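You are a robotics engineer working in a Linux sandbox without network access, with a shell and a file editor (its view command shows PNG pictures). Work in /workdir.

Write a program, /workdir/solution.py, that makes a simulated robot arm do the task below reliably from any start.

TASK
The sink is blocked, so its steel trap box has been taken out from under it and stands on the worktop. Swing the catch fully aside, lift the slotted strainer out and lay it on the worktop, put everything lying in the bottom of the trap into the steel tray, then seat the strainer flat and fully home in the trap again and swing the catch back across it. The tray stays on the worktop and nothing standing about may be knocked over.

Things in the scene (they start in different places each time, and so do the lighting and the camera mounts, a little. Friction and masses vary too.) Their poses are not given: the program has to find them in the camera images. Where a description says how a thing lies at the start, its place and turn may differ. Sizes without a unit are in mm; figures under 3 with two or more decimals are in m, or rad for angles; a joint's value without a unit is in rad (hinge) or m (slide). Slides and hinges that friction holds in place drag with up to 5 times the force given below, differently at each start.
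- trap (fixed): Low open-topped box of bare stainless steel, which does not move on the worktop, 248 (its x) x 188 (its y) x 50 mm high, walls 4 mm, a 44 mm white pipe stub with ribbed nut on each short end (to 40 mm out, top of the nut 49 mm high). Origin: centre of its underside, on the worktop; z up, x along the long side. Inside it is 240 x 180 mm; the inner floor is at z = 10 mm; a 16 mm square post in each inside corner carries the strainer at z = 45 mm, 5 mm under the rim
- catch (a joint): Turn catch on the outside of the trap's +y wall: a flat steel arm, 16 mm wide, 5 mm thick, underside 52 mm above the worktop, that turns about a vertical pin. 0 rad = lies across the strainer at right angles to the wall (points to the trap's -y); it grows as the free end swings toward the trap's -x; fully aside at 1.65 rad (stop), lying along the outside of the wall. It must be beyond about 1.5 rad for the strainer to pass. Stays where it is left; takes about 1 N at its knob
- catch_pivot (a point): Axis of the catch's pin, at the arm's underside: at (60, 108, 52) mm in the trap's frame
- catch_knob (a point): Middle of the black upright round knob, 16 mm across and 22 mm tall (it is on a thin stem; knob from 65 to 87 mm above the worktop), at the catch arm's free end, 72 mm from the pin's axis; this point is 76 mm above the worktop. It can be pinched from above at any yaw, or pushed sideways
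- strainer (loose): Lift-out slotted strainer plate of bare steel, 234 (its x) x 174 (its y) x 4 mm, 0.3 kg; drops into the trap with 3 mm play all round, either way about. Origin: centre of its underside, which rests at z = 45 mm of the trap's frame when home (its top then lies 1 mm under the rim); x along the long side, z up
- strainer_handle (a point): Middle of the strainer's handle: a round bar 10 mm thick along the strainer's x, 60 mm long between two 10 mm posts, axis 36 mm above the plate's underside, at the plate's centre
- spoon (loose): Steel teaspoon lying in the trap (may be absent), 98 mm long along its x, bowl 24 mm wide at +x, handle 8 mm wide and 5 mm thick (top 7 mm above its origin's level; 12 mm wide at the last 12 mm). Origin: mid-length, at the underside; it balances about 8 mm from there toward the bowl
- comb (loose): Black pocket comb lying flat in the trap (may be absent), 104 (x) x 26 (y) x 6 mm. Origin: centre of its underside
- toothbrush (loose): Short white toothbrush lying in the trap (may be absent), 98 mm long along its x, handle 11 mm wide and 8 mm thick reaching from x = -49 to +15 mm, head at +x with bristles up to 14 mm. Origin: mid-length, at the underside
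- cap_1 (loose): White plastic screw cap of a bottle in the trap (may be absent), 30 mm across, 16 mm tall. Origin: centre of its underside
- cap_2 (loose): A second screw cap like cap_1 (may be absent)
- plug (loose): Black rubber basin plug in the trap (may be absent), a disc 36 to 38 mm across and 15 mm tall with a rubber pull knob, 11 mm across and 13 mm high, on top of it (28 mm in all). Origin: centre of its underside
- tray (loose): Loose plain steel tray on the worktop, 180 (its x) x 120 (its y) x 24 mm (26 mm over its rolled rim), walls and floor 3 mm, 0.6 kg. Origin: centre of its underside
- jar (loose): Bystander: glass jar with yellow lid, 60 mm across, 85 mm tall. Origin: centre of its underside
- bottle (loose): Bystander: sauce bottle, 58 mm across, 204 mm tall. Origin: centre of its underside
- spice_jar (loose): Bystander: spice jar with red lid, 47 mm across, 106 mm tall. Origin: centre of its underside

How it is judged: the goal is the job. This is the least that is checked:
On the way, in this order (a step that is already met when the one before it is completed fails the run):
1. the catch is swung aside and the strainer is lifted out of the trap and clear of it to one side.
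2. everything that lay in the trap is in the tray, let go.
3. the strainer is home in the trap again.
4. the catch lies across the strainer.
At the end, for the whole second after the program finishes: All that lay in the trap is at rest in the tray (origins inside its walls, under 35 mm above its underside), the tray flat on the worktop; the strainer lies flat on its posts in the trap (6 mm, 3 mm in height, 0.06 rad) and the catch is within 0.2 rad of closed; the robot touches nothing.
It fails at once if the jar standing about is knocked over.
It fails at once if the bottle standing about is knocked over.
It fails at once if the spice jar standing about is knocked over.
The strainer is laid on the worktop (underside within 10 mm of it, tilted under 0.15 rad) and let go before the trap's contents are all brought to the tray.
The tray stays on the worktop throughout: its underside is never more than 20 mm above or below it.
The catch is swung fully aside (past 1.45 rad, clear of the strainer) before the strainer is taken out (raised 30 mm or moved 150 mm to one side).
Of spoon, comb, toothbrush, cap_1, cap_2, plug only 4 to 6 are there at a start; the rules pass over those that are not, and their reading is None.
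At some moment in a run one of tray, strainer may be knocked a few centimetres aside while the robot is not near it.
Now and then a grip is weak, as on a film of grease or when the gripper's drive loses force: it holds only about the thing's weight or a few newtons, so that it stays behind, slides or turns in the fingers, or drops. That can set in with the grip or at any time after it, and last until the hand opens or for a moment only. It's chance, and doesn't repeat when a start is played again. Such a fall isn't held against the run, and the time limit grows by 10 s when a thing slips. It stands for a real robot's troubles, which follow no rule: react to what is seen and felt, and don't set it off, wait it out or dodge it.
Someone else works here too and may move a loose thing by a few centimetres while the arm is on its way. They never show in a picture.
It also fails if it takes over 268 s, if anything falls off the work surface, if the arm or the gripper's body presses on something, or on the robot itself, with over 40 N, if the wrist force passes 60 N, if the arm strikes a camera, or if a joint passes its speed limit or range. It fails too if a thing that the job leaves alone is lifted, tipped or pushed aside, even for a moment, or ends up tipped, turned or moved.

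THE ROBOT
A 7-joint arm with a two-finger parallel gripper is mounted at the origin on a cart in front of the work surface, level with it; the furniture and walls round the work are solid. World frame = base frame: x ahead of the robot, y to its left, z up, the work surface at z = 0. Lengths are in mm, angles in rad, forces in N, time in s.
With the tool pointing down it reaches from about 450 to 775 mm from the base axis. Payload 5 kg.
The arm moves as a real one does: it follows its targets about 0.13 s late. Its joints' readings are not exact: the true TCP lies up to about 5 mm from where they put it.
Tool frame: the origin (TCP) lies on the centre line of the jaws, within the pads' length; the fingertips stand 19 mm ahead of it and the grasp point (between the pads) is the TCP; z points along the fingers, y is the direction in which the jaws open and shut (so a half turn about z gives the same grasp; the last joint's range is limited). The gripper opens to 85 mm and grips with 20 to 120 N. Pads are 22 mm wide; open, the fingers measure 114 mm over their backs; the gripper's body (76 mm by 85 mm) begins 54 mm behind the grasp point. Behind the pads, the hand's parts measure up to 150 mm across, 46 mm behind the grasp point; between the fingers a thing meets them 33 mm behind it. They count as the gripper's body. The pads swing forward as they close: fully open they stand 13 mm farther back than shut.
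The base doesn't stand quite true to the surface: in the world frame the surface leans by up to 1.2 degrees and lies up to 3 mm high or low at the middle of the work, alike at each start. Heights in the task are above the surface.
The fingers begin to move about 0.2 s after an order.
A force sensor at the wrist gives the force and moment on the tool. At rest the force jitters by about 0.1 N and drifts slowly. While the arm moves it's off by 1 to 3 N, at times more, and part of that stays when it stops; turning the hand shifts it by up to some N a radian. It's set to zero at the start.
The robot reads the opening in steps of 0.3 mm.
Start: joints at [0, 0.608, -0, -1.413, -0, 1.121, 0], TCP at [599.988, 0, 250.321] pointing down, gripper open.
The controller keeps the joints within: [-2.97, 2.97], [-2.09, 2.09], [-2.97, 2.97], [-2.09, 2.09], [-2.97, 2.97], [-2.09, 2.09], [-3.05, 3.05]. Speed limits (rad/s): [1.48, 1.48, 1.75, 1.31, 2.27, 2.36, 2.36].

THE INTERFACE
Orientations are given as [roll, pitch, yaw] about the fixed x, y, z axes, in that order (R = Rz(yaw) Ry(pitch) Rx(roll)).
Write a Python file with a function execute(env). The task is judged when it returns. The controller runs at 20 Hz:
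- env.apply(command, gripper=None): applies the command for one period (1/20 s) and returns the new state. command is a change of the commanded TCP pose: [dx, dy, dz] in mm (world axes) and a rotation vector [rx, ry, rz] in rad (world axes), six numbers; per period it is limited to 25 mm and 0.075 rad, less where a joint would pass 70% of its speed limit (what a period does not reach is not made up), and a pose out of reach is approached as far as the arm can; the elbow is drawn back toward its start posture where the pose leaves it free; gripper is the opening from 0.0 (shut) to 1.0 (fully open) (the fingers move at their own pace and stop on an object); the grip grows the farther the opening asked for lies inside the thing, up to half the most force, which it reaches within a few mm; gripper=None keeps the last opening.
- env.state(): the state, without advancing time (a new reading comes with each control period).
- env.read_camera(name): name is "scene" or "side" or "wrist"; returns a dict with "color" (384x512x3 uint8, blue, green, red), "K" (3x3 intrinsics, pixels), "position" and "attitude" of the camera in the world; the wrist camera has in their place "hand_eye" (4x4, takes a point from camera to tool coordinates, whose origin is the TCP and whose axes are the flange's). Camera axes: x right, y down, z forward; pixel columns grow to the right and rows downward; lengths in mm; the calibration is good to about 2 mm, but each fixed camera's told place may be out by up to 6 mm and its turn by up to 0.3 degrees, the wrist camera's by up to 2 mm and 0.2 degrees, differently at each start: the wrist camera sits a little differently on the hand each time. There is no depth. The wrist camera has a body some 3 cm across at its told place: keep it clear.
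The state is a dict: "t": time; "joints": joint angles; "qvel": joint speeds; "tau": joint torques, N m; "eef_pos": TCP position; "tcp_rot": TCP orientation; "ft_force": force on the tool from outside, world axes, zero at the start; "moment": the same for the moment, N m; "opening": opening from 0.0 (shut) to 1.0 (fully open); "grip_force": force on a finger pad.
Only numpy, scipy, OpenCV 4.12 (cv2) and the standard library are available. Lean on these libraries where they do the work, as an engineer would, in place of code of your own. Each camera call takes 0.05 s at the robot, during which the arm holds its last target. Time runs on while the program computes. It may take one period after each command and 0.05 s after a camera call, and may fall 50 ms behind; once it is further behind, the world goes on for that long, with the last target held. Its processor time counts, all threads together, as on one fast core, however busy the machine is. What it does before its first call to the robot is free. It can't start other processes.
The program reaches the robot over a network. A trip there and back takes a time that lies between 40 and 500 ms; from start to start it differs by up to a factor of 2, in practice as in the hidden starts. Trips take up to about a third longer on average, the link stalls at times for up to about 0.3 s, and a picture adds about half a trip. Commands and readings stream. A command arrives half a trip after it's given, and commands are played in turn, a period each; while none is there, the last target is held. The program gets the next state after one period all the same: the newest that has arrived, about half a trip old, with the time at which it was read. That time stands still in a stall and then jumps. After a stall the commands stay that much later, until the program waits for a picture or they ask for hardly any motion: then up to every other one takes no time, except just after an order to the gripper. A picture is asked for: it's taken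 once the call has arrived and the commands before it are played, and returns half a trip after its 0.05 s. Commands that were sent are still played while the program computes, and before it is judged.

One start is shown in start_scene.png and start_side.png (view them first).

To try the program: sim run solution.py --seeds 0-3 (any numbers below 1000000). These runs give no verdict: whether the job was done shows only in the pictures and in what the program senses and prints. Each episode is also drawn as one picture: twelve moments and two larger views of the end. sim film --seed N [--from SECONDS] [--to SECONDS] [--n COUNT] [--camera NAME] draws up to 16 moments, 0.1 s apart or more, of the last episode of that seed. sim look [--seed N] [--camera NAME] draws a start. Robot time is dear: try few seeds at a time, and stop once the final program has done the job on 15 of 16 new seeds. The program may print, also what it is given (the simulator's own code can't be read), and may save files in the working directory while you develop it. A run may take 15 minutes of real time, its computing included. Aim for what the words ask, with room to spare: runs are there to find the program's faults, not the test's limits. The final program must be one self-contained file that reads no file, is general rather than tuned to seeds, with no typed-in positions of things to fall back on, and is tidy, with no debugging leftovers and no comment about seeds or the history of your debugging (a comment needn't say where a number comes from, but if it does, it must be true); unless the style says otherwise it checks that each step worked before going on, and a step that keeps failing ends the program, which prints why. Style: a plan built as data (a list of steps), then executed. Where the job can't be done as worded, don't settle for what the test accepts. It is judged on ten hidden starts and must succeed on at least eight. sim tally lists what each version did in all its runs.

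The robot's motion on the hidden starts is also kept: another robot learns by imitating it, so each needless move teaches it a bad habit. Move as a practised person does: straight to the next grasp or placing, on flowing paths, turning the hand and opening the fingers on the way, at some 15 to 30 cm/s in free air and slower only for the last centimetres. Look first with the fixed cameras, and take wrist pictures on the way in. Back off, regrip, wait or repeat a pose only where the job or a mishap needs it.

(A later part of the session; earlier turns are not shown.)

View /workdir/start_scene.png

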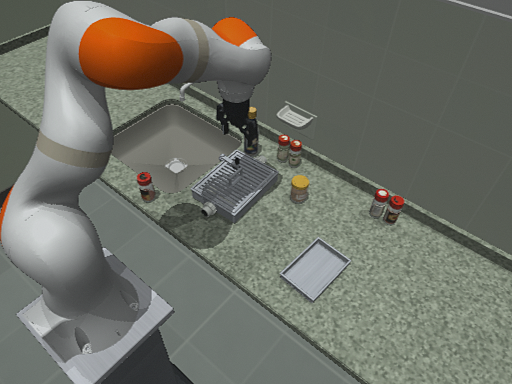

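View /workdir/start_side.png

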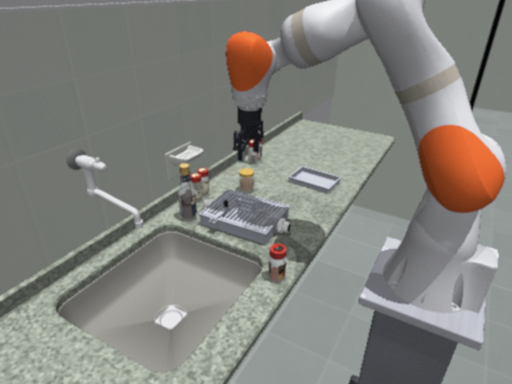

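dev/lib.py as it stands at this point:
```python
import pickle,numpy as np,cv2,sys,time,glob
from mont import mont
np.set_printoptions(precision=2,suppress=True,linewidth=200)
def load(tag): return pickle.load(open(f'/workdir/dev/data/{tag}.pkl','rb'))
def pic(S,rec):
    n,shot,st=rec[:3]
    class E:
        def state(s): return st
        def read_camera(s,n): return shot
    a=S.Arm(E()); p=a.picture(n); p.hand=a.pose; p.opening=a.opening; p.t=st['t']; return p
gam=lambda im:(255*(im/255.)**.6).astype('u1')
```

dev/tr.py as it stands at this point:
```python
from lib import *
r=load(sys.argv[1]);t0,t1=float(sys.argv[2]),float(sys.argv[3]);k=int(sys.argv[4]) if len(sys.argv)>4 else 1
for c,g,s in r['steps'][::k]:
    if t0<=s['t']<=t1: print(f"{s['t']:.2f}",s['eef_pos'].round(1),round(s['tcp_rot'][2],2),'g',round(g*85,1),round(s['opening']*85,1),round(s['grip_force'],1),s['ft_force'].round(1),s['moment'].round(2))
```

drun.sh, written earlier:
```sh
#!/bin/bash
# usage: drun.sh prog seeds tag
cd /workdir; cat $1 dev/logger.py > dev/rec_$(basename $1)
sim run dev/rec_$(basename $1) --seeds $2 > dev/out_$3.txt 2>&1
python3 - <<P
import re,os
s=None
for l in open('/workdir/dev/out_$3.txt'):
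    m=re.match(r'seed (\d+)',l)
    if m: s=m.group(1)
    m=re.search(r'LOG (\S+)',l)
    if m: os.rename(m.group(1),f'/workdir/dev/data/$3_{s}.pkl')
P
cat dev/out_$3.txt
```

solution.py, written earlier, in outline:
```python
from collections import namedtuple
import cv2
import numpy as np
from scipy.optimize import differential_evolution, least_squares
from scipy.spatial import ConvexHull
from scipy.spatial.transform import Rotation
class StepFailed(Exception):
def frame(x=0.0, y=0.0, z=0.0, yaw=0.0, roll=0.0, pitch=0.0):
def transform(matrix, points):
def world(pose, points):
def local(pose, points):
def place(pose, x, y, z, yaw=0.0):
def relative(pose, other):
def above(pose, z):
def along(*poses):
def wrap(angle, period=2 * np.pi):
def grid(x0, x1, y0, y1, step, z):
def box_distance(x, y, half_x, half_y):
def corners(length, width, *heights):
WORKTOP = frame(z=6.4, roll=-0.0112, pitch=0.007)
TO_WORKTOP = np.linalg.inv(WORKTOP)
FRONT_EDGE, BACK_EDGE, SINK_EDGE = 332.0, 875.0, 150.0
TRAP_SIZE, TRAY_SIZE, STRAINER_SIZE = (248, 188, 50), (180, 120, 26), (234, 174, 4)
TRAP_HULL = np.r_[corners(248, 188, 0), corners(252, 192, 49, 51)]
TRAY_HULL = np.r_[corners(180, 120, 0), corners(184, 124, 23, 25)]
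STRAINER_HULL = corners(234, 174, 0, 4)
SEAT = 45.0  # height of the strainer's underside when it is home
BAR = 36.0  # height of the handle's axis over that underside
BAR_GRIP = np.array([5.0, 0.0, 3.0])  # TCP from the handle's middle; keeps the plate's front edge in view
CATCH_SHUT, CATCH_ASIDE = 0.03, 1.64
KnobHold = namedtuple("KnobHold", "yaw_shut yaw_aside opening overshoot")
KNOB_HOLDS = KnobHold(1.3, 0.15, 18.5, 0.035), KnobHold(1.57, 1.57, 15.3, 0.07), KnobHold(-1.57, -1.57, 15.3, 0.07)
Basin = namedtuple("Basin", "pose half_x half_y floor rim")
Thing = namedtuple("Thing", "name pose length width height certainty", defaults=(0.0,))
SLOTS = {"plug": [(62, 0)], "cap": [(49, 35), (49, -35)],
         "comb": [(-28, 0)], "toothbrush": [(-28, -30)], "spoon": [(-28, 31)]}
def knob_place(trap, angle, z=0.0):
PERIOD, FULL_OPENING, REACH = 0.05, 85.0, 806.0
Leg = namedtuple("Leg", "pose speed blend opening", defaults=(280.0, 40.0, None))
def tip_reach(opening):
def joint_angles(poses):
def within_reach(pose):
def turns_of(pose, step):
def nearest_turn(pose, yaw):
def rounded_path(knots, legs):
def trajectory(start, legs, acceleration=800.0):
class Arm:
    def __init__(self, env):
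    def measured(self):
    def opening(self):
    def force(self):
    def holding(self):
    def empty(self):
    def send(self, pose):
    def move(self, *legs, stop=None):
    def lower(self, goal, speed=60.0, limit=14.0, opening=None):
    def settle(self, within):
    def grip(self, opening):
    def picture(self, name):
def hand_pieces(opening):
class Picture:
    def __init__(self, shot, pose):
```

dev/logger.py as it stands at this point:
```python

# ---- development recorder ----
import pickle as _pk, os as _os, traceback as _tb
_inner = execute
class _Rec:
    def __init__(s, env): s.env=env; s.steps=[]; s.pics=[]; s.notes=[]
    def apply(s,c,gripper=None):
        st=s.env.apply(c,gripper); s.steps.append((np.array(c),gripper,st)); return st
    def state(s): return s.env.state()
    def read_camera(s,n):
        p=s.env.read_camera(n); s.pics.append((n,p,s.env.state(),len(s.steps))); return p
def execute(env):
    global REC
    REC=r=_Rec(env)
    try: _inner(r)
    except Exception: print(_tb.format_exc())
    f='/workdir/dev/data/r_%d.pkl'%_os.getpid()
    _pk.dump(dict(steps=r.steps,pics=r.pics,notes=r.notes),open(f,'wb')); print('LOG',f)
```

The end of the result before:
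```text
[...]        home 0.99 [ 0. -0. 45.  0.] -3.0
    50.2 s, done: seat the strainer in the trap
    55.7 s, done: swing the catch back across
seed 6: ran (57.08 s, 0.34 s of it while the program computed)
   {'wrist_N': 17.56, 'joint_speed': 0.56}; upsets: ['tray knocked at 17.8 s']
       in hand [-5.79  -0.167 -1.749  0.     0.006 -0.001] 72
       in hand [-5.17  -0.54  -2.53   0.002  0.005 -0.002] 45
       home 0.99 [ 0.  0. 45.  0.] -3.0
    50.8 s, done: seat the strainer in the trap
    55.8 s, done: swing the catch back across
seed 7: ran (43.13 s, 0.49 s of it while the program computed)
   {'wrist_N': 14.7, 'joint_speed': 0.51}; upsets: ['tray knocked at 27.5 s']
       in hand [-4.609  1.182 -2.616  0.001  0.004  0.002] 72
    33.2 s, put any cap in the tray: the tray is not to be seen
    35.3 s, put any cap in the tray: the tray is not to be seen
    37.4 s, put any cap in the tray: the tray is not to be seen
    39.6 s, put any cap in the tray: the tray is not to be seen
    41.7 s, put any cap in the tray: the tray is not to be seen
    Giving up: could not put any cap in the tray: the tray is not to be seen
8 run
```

```bash
cd /workdir/dev; awk '/^seed 0:/,/^seed 1:/' out_b.txt | sed -n 8,75p; awk '/^seed 3:/,/^seed 4:/' out_b.txt; python3 - <<'E'
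from lib import *
ims=[]
for tag,ts in(('b_0',(21,22,30.5,47,49.3,60)),('b_7',(25,31.5,33.1))):
    r=load(tag)
    for t in ts:
        n,sh,st,_=min([p for p in r['pics'] if p[0]=='wrist'],key=lambda p:abs(p[2]['t']-t));im=sh['color'].copy();cv2.putText(im,f"{tag} {st['t']:.1f}",(5,375),0,.8,(0,255,255),2);ims.append(im)
mont(ims,3,'o.png',1.2)
E
cd ..; sim film --seed 3 --from 16 --to 22.4 --n 12 --camera wrist
```

View /workdir/dev/o.png

```text
       site [ 496.    -524.       0.      -0.189] [ 45.786 167.682 225.986]
       in hand [-4.79  -0.163 -3.144 -0.     0.006  0.001] 72
    10.3 s, done: lay the strainer on the worktop
       match comb 0.78 [ 71.  -33.   10.    1.7]
       match plug 0.92 [-68.  51.  10.   0.]
       match cap 0.9 [69. 51. 10.  0.]
       match cap 0.86 [ 0. 53. 10.  0.]
       match toothbrush 0.73 [ -5.   -33.    10.     1.36]
       match spoon 0.72 [-64.   -33.    10.     1.72]
    12.8 s, done: see what lies in the trap
       grasp [484.01 -53.85  31.54   1.38] 54 5.2
       match plug 0.89 [-69.  51.  10.   0.]
       grasp [483.03 -53.66  31.54   1.38] 54 4.3
       gripped 32.8 [-6.   0.1 19.7]
       release [62.   0.   5.5  0. ] 12.5
       tray shift [2.48 3.   0.   0.01]
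       release [62.   0.   5.5  0. ] 12.5
    18.8 s, done: put any plug in the tray
       grasp [551.18 -64.69  32.36  -1.76] 46 12.1
       match cap 0.38 [43. 65. 10.  0.]
    21.1 s, put any cap in the tray: the cap is not where it was seen
       match cap 0.86 [-1. 56. 10.  0.]
       grasp [550.76 -61.55  32.36  -1.76] 46 9.1
       match cap 0.36 [-26.  64.  10.   0.]
       grasp [550.76 -61.55  32.36  -1.76] 46 9.1
       gripped 26.9 [-1.3 -1.1 12.5]
       release [49.  35.   5.5  0. ] 4.5
       tray shift [ 2.31 -0.02  0.    0.  ]
       release [49.  35.   5.5  0. ] 4.5
       grasp [618.56 -79.64  32.36  -1.76] 46 7.7
       match cap 0.39 [41. 64. 10.  0.]
    30.6 s, put any cap in the tray: the cap is not where it was seen
       match cap 0.86 [68. 54. 10.  0.]
       grasp [618.15 -76.51  32.36  -1.76] 46 6.7
       match cap 0.37 [43. 64. 10.  0.]
       grasp [618.15 -76.51  32.36  -1.76] 46 6.7
       gripped 26.9 [-0.8 -1.4 10.1]
       release [ 49.  -35.    5.5   0. ] 4.5
       tray shift [-0.46 -1.31  0.    0.  ]
       release [ 49.  -35.    5.5   0. ] 4.5
    36.9 s, done: put any cap in the tray
       grasp [ 604.71 -162.52   30.16   -1.63] 42 5.1
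       match comb 0.87 [ 70.   -30.    10.     1.74]
       grasp [ 604.29 -159.38   30.16   -1.59] 42 5.1
       gripped 23.4 [-0.6 -0.4  9.6]
       release [-28.  -0.   7.   0.] 25.3
       tray shift [-0.22  0.29  0.    0.  ]
       release [-28.  -0.   7.   0.] 25.3
    42.8 s, done: put any comb in the tray
       grasp [ 530.07 -148.21   30.69    1.17] 27 25.4
       match toothbrush 0.75 [ -4.   -32.    10.     1.37]
       grasp [ 531.24 -147.41   30.69    1.18] 27 26.5
       gripped 8.6 [-2.8  0.2  8.5]
       release [-28. -30.  11.   0.] 2.7
    49.4 s, put any toothbrush in the tray: the tray is not to be seen
       release [-28. -30.  11.   0.] 2.7
       tray shift [-73.54 -61.74   0.     0.02]
       match plug 0.22 [44. 16.  3.  0.]
       match cap 0.33 [24. -8.  3.  0.]
       match cap 0.45 [ 12. -28.   3.   0.]
       match comb 0.18 [-49.   -30.     3.     0.18]
       release [-28. -30.  23.   0.] 9.2
    53.3 s, done: put any toothbrush in the tray
       grasp [ 472.13 -137.1    30.69   -1.62] 24 8.2
       match spoon 0.36 [-64.   -32.    10.     1.69]
       grasp [ 472.32 -136.12   30.69   -1.64] 24 8.7
       gripped 5.3 [-0.5 -0.9  8.2]
       release [-28.  31.  23.   0.] 9.8
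seed 3: stopped at 22.37 s: the force at the wrist passed 60 N (22.37 s, 0.4 s of it while the program computed)
  peaks (forces smoothed over 0.04 s; joint_speed as a share of its limit): {'wrist_N': 61.96, 'joint_speed': 0.56}; upsets: ['tray was moved 25 mm at 7.3 s']
  printed:
    0.3 s, done: find the trap, the tray and what stands about
       catch 1.63
    5.5 s, done: swing the catch aside
       tray shift [ 0.04 -0.03  0.   -0.  ]
       site [ 472.    -564.       0.       0.035] [ 51.222 215.131 347.965]
       in hand [-5.704  0.443 -2.849 -0.001  0.007 -0.003] 72
    11.2 s, done: lay the strainer on the worktop
       match comb 0.19 [ 64.   -36.    10.     1.61]
       match plug 0.18 [-97.  -1.  10.   0.]
       match cap 0.87 [68. 50. 10.  0.]
       match cap 0.66 [-0. 50. 10.  0.]
       match toothbrush 0.67 [-76.   -35.    10.     1.38]
       match spoon 0.4 [ 72.   -33.    10.     1.52]
    14.2 s, done: see what lies in the trap
    14.2 s, done: put any plug in the tray
       grasp [596.09  21.23  32.36   1.34] 46 9.8
       match cap 0.87 [-0. 51. 10.  0.]
       grasp [596.05  22.23  32.36   1.34] 46 9.2
       gripped 26.9 [-2.5 -0.2 10.1]
       release [49.  35.   5.5  0. ] 4.5
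    17.3 s, put any cap in the tray: the cap stayed behind
       grasp [596.05  22.23  32.36   1.34] 46 9.2
       match cap 0.86 [-0. 51. 10.  0.]
       grasp [596.05  22.23  32.36   1.34] 46 9.2
       gripped 26.9 [-2.2 -0.2  9.9]
       release [49.  35.   5.5  0. ] 4.5
       tray shift [-9.9  19.94  0.    0.  ]
       release [49.  35.   5.5  0. ] 4.5
seed 4: ran (60.9 s, 0.47 s of it while the program computed)
picture: /workdir/pics/part_0_3.png
```

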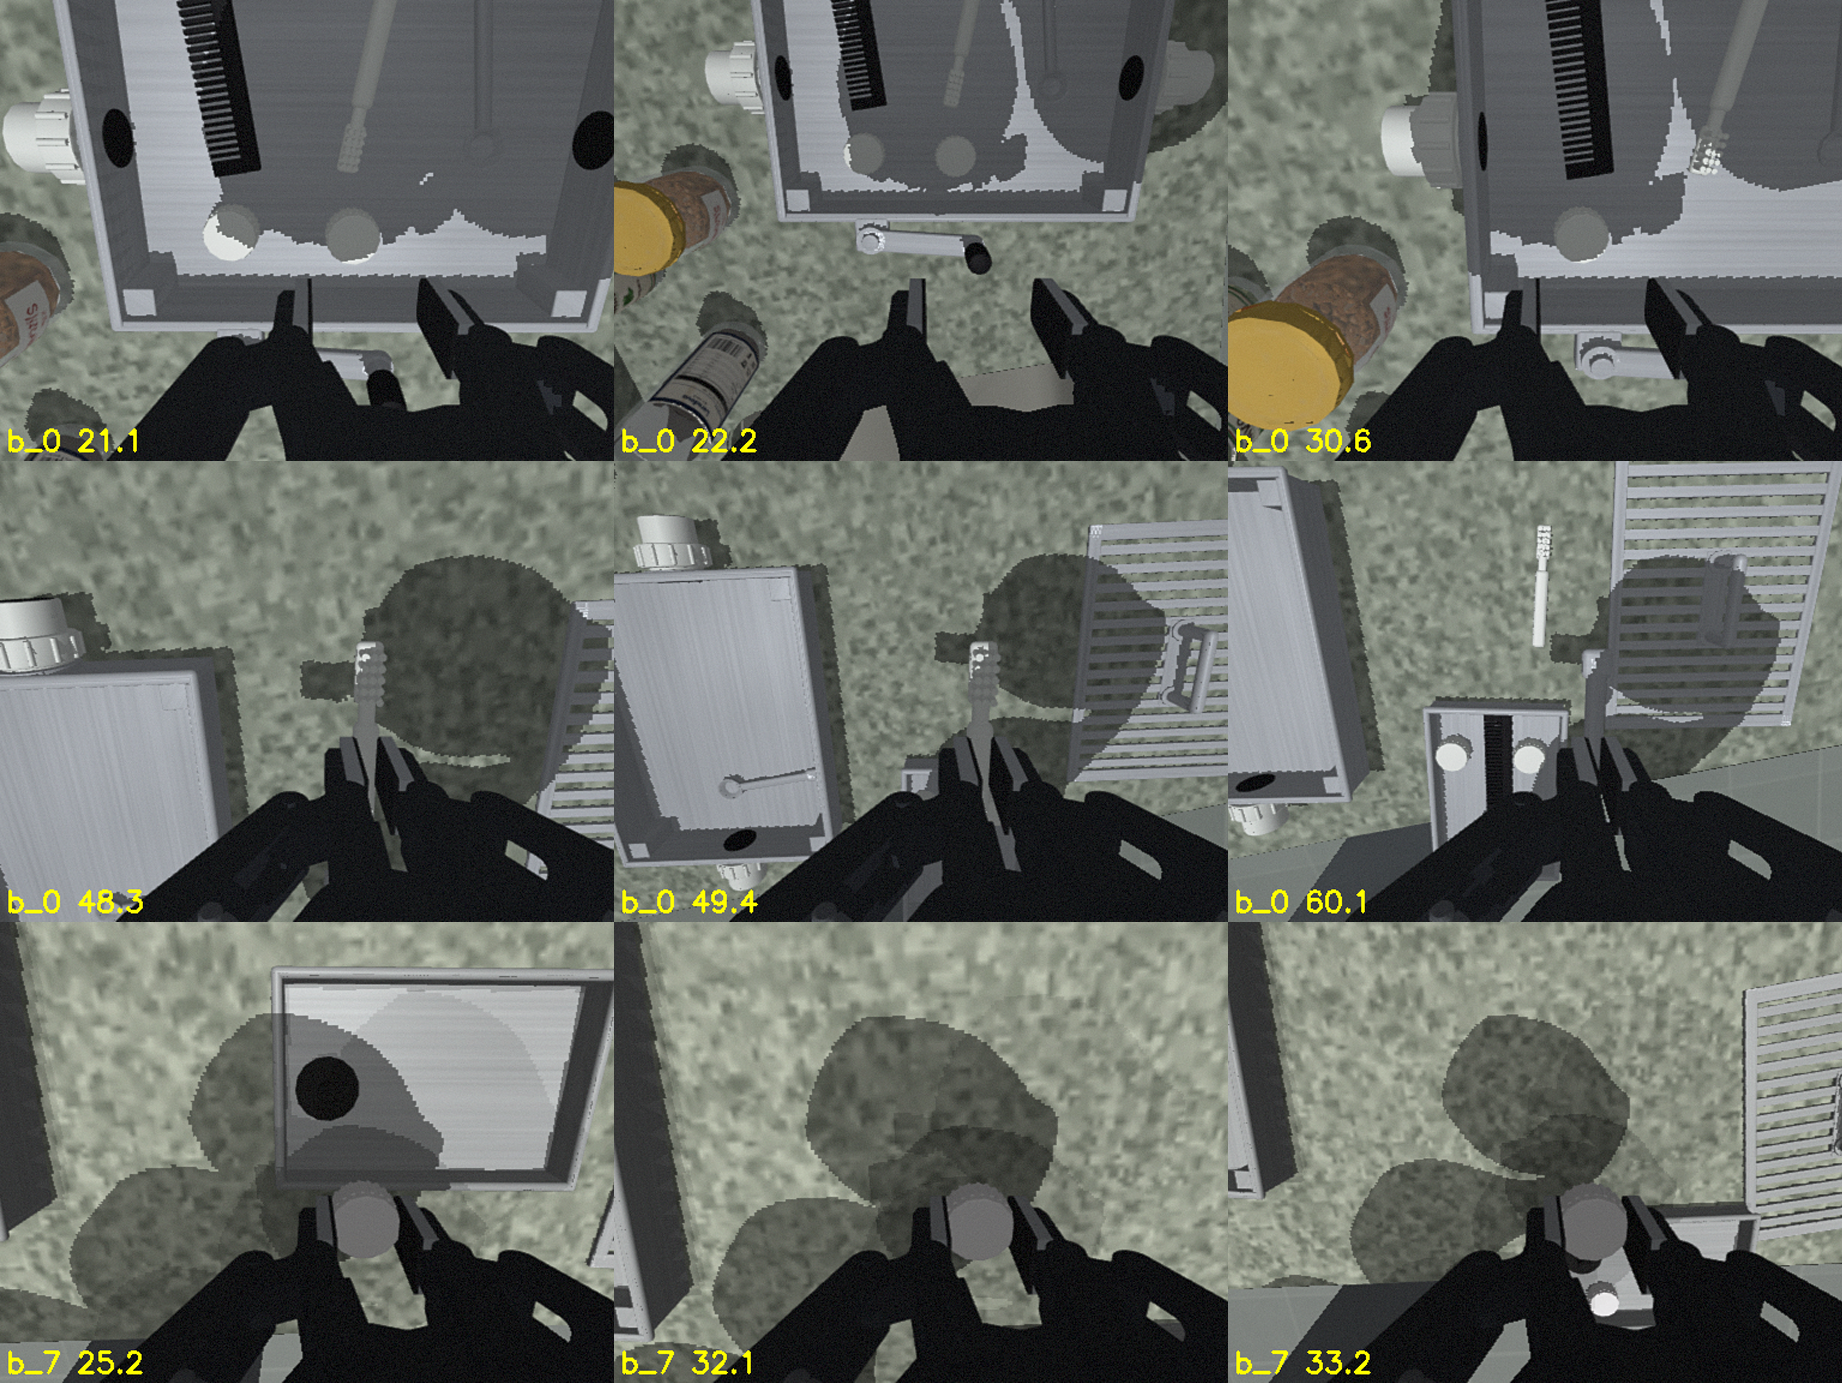

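View /workdir/pics/part_0_3.png

```bash
cd /workdir/dev; grep -E "^seed.*(ran|stop)|tray shift|strainer \[|upsets" out_b.txt | awk '/tray shift/{gsub(/[\[\]]/," "); if ($3*$3+$4*$4>50) print; next}{print}' | cut -c1-200 | sed 's/peaks.*limit)://' ; cat > t19.py <<'E'
from lib import *
sys.path.insert(0,'/workdir');import solution as S
ims=[]
for tag in('b_0','b_7'):
  pass
E
cd ..; sim film --seed 0 --from 46.6 --to 47.6 --n 8; sim film --seed 1 --from 35.7 --to 36.7 --n 8
```

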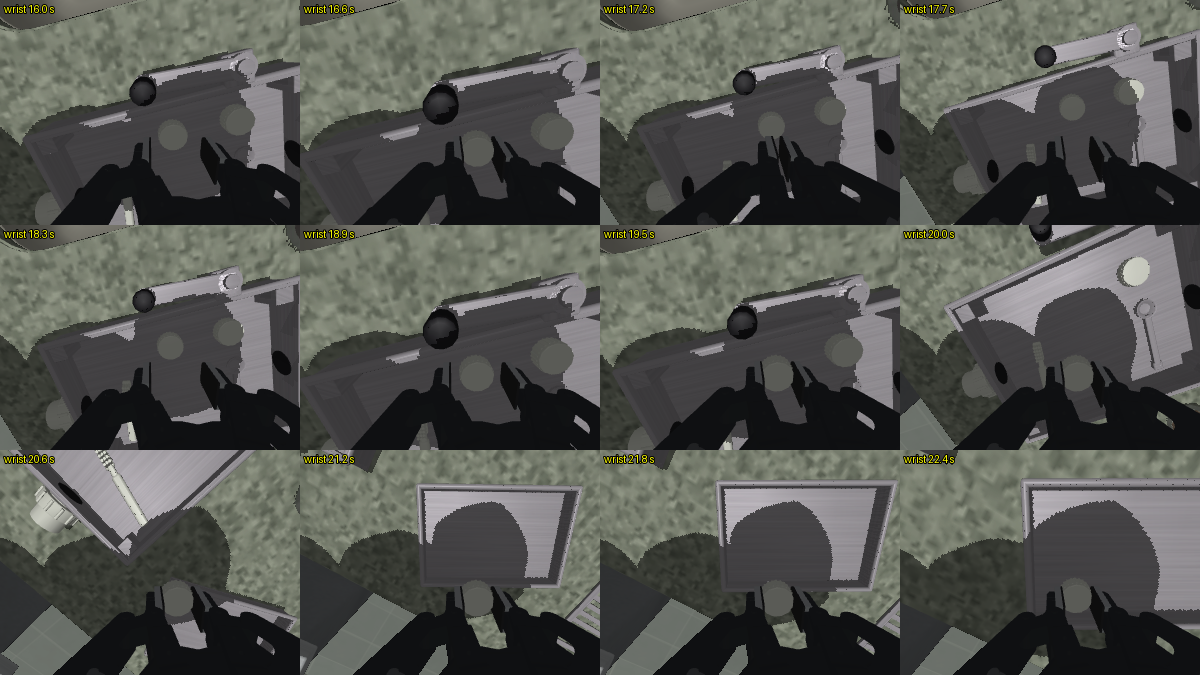

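```text
seed 0: ran (70.27 s, 0.43 s of it while the program computed)
   {'wrist_N': 19.97, 'joint_speed': 0.55}; upsets: ['tray knocked at 46.8 s']
       tray shift  -73.54 -61.74   0.     0.02 
seed 1: ran (66.03 s, 0.4 s of it while the program computed)
   {'wrist_N': 20.42, 'joint_speed': 0.58}; upsets: ['strainer knocked at 35.9 s']
       strainer [ 430.988 -657.779    0.      -0.217    0.       0.   ] [ 393.772 -606.375    0.      -0.288]
seed 2: ran (61.71 s, 0.33 s of it while the program computed)
       strainer [ 495.564 -539.67     0.      -0.162    0.       0.   ] [ 495.641 -539.541    0.      -0.163]
seed 3: stopped at 22.37 s: the force at the wrist passed 60 N (22.37 s, 0.4 s of it while the program computed)
   {'wrist_N': 61.96, 'joint_speed': 0.56}; upsets: ['tray was moved 25 mm at 7.3 s']
       tray shift  -9.9  19.94  0.    0.   
seed 4: ran (60.9 s, 0.47 s of it while the program computed)
       strainer [ 479.063 -523.022    0.      -0.163    0.       0.   ] [ 478.798 -523.82     0.      -0.162]
seed 5: ran (57.04 s, 0.88 s of it while the program computed)
       strainer [ 439.349 -219.946    0.      -0.085    0.       0.   ] [ 439.056 -219.598    0.      -0.086]
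seed 6: ran (57.08 s, 0.34 s of it while the program computed)
   {'wrist_N': 17.56, 'joint_speed': 0.56}; upsets: ['tray knocked at 17.8 s']
       tray shift  14.52 65.47  0.    0.   
       strainer [ 487.172 -483.643    0.      -0.247    0.       0.   ] [ 487.351 -483.952    0.      -0.247]
seed 7: ran (43.13 s, 0.49 s of it while the program computed)
   {'wrist_N': 14.7, 'joint_speed': 0.51}; upsets: ['tray knocked at 27.5 s']
picture: /workdir/pics/part_1_0.png
picture: /workdir/pics/part_2_1.png
```

```bash
cd /workdir; sim film --seed 3 --from 21.9 --to 22.37 --n 4 --camera wrist; sim film --seed 3 --from 22.2 --to 22.37 --n 2 --camera side; python3 - <<'E'
import cv2,numpy as np
a=cv2.imread('pics/part_3_3.png');b=cv2.imread('pics/part_4_3.png');c=cv2.imread('pics/part_1_0.png');print(a.shape,b.shape,c.shape)
g=lambda im:(255*(im/255.)**.6).astype('u1')
f=lambda im:cv2.resize(im,(1900,int(im.shape[0]*1900/im.shape[1])),interpolation=cv2.INTER_CUBIC)
cv2.imwrite('dev/o.png',np.vstack([f(g(a)),f(b),f(c)]))
E
```

View /workdir/dev/o.png

```text
picture: /workdir/pics/part_3_3.png
picture: /workdir/pics/part_4_3.png
(900, 1200, 3) (450, 1200, 3) (900, 1200, 3)
```

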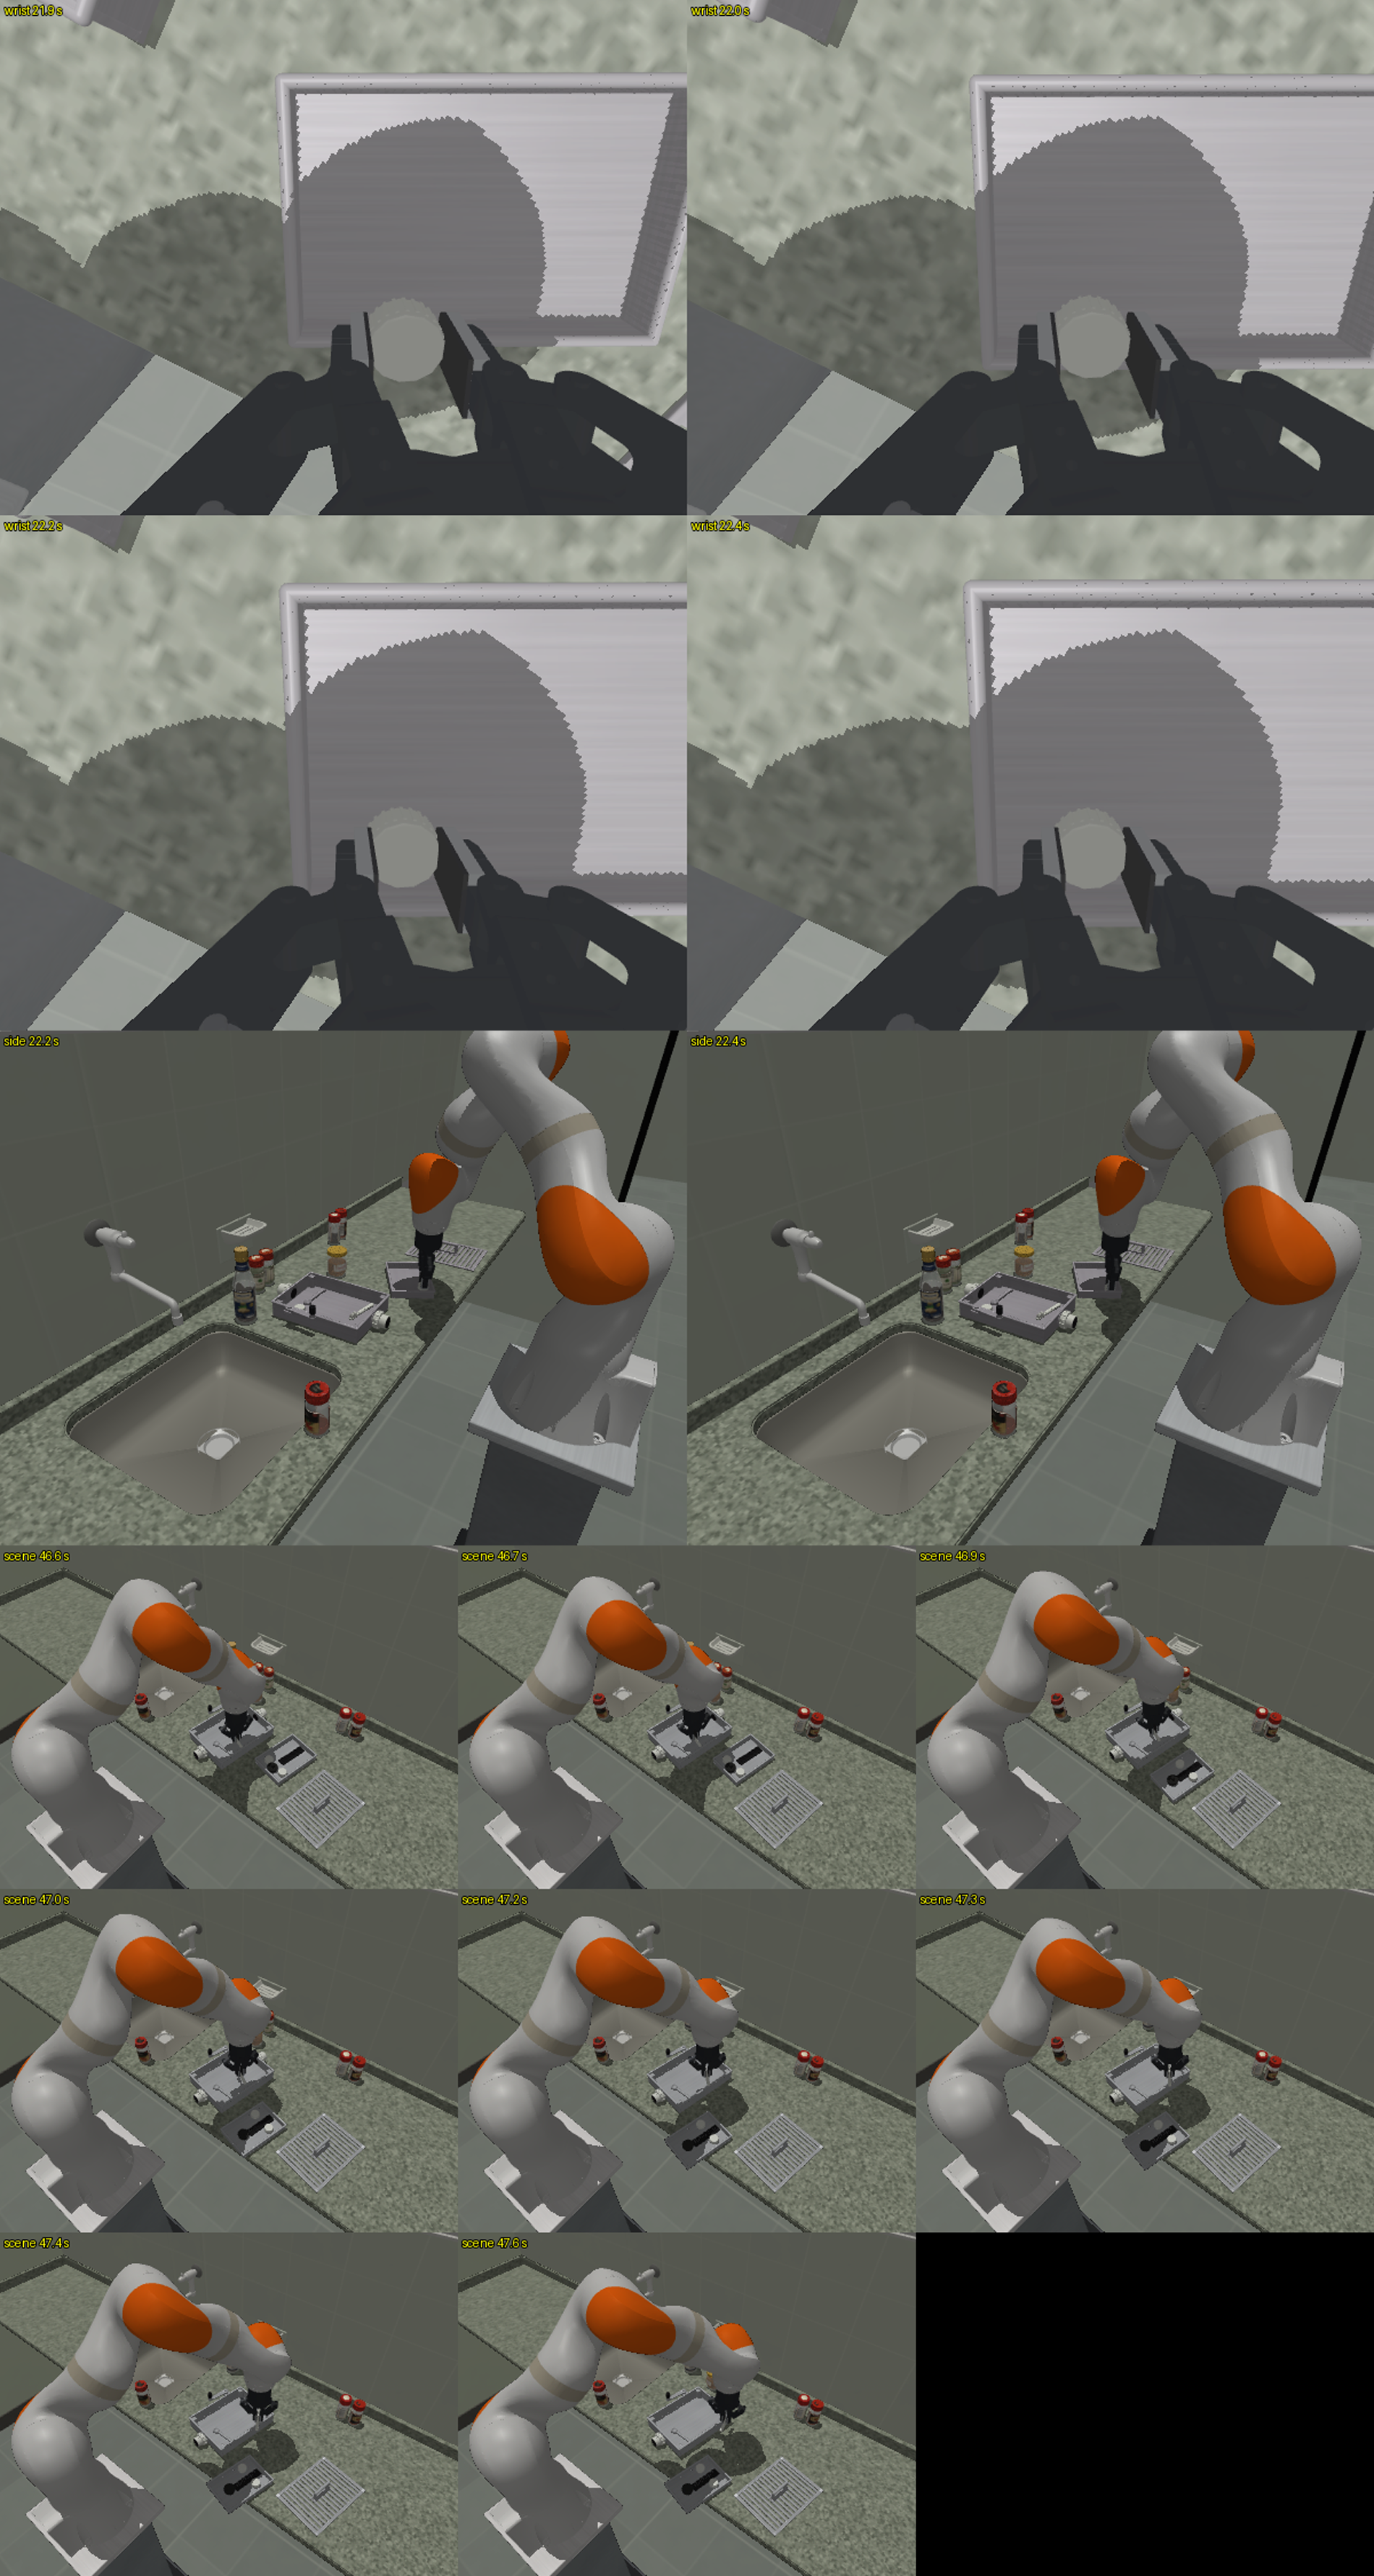

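```bash
cd /workdir; python3 - <<'E'
s=open('dev/logger.py').read()
s=s.replace("s.steps.append((np.array(c),gripper,st)); return st","s.steps.append((np.array(c),gripper,st))\n        if np.linalg.norm(st['ft_force'])>24 and not s.notes: s.notes.append(1); s.dump()\n        return st\n    def dump(r):\n        f='/workdir/dev/data/r_%d.pkl'%_os.getpid()\n        _pk.dump(dict(steps=r.steps,pics=r.pics,notes=r.notes),open(f,'wb')); print('LOG',f)")
s=s[:s.index("    except Exception")]+"    except Exception: print(_tb.format_exc())\n    finally: r.dump()\n"
open('dev/logger.py','w').write(s)
s=open('dev/drun.sh').read().replace("if m: os.rename","if m and os.path.exists(m.group(1)): os.rename");open('dev/drun.sh','w').write(s)
E
dev/drun.sh solution.py 3 c | tail -32
```

```text
       release [ 49.  -35.    5.5   0. ] 4.5
       tray shift [-0.1 -1.1  0.   0. ]
       release [ 49.  -35.    5.5   0. ] 4.5
    26.6 s, done: put any cap in the tray
    26.6 s, done: put any comb in the tray
       grasp [523.15 -66.41  30.69   1.42] 27 4.1
       match toothbrush 0.75 [-75.   -33.    10.     1.36]
       grasp [524.08 -64.37  30.69   1.4 ] 27 4.1
       gripped 8.6 [-2.2  0.4  8.8]
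       release [-28. -30.   7.   0.] 2.7
       tray shift [ 0.35 -1.53  0.   -0.01]
       release [-28. -30.   7.   0.] 2.7
    32.5 s, done: put any toothbrush in the tray
       grasp [670.98 -59.16  30.69   1.56] 24 4.0
       match spoon 0.54 [ 71.   -33.    10.     1.53]
       grasp [669.99 -59.2   30.69   1.57] 24 4.4
       gripped 5.3 [-0.9 -0.1  4.1]
       release [-28.  31.   7.   0.] 3.3
       tray shift [-0.36 -0.08  0.    0.02]
       release [-28.  31.   7.   0.] 3.3
    38.9 s, done: put any spoon in the tray
    38.9 s, done: put whatever is left in the tray
       strainer [ 471.288 -563.206    0.       0.035    0.       0.   ] [ 449.706 -495.95     0.       0.023]
       in hand [-5.769  0.563 -3.951  0.001 -0.006 -0.004] 57
       catch 1.628
       home 0.93 [-0.  0. 45.  0.] -3.0
    48.4 s, done: seat the strainer in the trap
       catch 0.049
    53.3 s, done: swing the catch back across
    LOG /workdir/dev/data/r_3384.pkl
seed 3 drawn, picture: /workdir/pics/film_46_3.png
1 run
```

```bash
cd /workdir; cp pics/part_3_3.png dev/crash3.png; python3 dev/tr.py c_3 18.6 20.2 2>/dev/null || (cd dev; python3 tr.py c_3 18.6 20.2)
```

```text
18.64 [ 449.  -282.1  110.7] 0.6 g 0.0 26.9 59.0 [-0.7 -1.1 -0.5] [-0.07  0.05  0.01]
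18.69 [ 445.8 -288.6  111. ] 0.59 g 0.0 26.9 59.0 [-1.5 -1.1 -0.9] [-0.07  0.04  0.  ]
18.74 [ 443.4 -293.5  111.3] 0.57 g 0.0 26.9 59.0 [-0.9 -1.1 -1.1] [-0.07  0.02 -0.  ]
18.79 [ 441.7 -296.8  111.5] 0.57 g 0.0 26.9 59.0 [-0.4 -1.  -0.5] [-0.06  0.03  0.  ]
18.84 [ 440.8 -298.6  111.6] 0.56 g 0.0 26.9 59.0 [-0.9 -0.6 -0.4] [-0.03  0.01 -0.  ]
19.02 [ 440.  -300.2  111.7] 0.56 g 0.0 26.9 59.0 [ 0.  -0.4 -0.5] [0. 0. 0.]
19.07 [ 440.  -300.3  111.7] 0.56 g 0.0 26.9 59.0 [-0.1 -0.2 -0.5] [-0.01  0.   -0.01]
19.12 [ 440.  -300.2  111.4] 0.56 g 0.0 26.9 59.0 [-0.3 -0.5  0.1] [-0.02 -0.01  0.  ]
19.18 [ 440.  -299.6  110.3] 0.56 g 0.0 26.9 59.0 [-0.1 -1.2  0.6] [-0.03 -0.01 -0.  ]
19.23 [ 439.9 -298.3  107.9] 0.56 g 0.0 26.9 59.0 [-0.8 -1.5  0.8] [-0.04 -0.   -0.  ]
19.27 [ 439.7 -296.3  104. ] 0.56 g 0.0 26.9 59.0 [-0.2 -1.3  1.4] [-0.04  0.   -0.  ]
19.32 [ 439.5 -293.4   98.5] 0.56 g 0.0 26.9 59.0 [ 0.1 -1.2  1. ] [-0.03  0.   -0.01]
19.38 [ 439.1 -289.5   91.3] 0.56 g 0.0 26.9 59.0 [-0.2 -1.5  0.7] [-0.03 -0.01  0.  ]
19.43 [ 438.7 -285.1   83.2] 0.56 g 0.0 26.9 59.0 [-1.  -0.1 -0.5] [0.04 0.   0.  ]
19.48 [ 438.3 -281.1   75.2] 0.56 g 0.0 26.9 59.0 [ 0.1  0.3 -0.9] [ 0.05  0.01 -0.  ]
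19.52 [ 438.  -278.1   67.3] 0.56 g 0.0 26.9 59.0 [ 1.1  0.4 -1. ] [ 0.06 -0.   -0.01]
19.57 [ 437.8 -276.4   59.9] 0.56 g 0.0 26.9 59.0 [ 0.3  0.6 -1.1] [ 0.04 -0.   -0.01]
19.62 [ 437.6 -275.6   53.6] 0.56 g 0.0 26.9 59.0 [-0.2  0.3 -1.5] [ 0.04 -0.   -0.  ]
19.68 [ 437.4 -275.2   48.5] 0.56 g 0.0 26.9 59.0 [ 0.2  0.6 -0.7] [ 0.03 -0.01 -0.01]
19.73 [ 437.4 -275.    44.3] 0.56 g 0.0 26.9 59.0 [-0.  -0.1 -0.3] [ 0.01 -0.01 -0.01]
19.77 [ 437.4 -275.    40.6] 0.56 g 35.9 26.9 59.0 [ 0.2 -1.1 -0.9] [-0.   -0.   -0.01]
19.82 [ 437.3 -275.    37.7] 0.56 g 35.9 26.9 59.0 [ 0.4 -0.4 -1.5] [ 0.03  0.   -0.  ]
19.88 [ 437.2 -274.9   35.9] 0.56 g 35.9 26.9 59.0 [ 0.4  0.2 -0.9] [ 0.   -0.01 -0.01]
19.93 [ 437.2 -275.    35. ] 0.56 g 35.9 26.9 59.0 [-0.2  0.1 -0.4] [ 0.01 -0.01  0.01]
19.98 [ 437.3 -275.    34.6] 0.56 g 35.9 26.9 59.0 [-0.2  0.4 -0.1] [ 0.01 -0.    0.  ]
20.02 [ 437.3 -275.    34.4] 0.56 g 35.9 31.6 0.0 [-0.2  0.5  0.1] [0.03 0.   0.01]
20.07 [ 437.3 -275.    34.3] 0.56 g 35.9 35.8 0.0 [-0.3  0.6 -0.1] [ 0.02 -0.01 -0.01]
20.12 [ 437.3 -275.    34.3] 0.56 g 35.9 35.8 0.0 [-0.2  0.3 -0.3] [ 0.01  0.   -0.  ]
20.18 [ 437.3 -275.    34.3] 0.56 g 35.9 35.8 0.0 [-0.2  0.2 -0.4] [ 0. -0.  0.]
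```

```bash
cd /workdir; sim film --seed 3 --from 19.5 --to 19.97 --n 4 --camera wrist; python3 - <<'E'
import cv2,numpy as np,glob,os
f=max(glob.glob('pics/part_*_3.png'),key=os.path.getmtime)
a=cv2.imread('dev/crash3.png');b=cv2.imread(f)
g=lambda im:(255*(im/255.)**.6).astype('u1')
cv2.imwrite('dev/o.png',cv2.resize(g(np.vstack([a[450:],b[450:]])),None,fx=1.6,fy=1.6,interpolation=cv2.INTER_CUBIC))
E
```

View /workdir/dev/o.png

```text
picture: /workdir/pics/part_5_3.png
```

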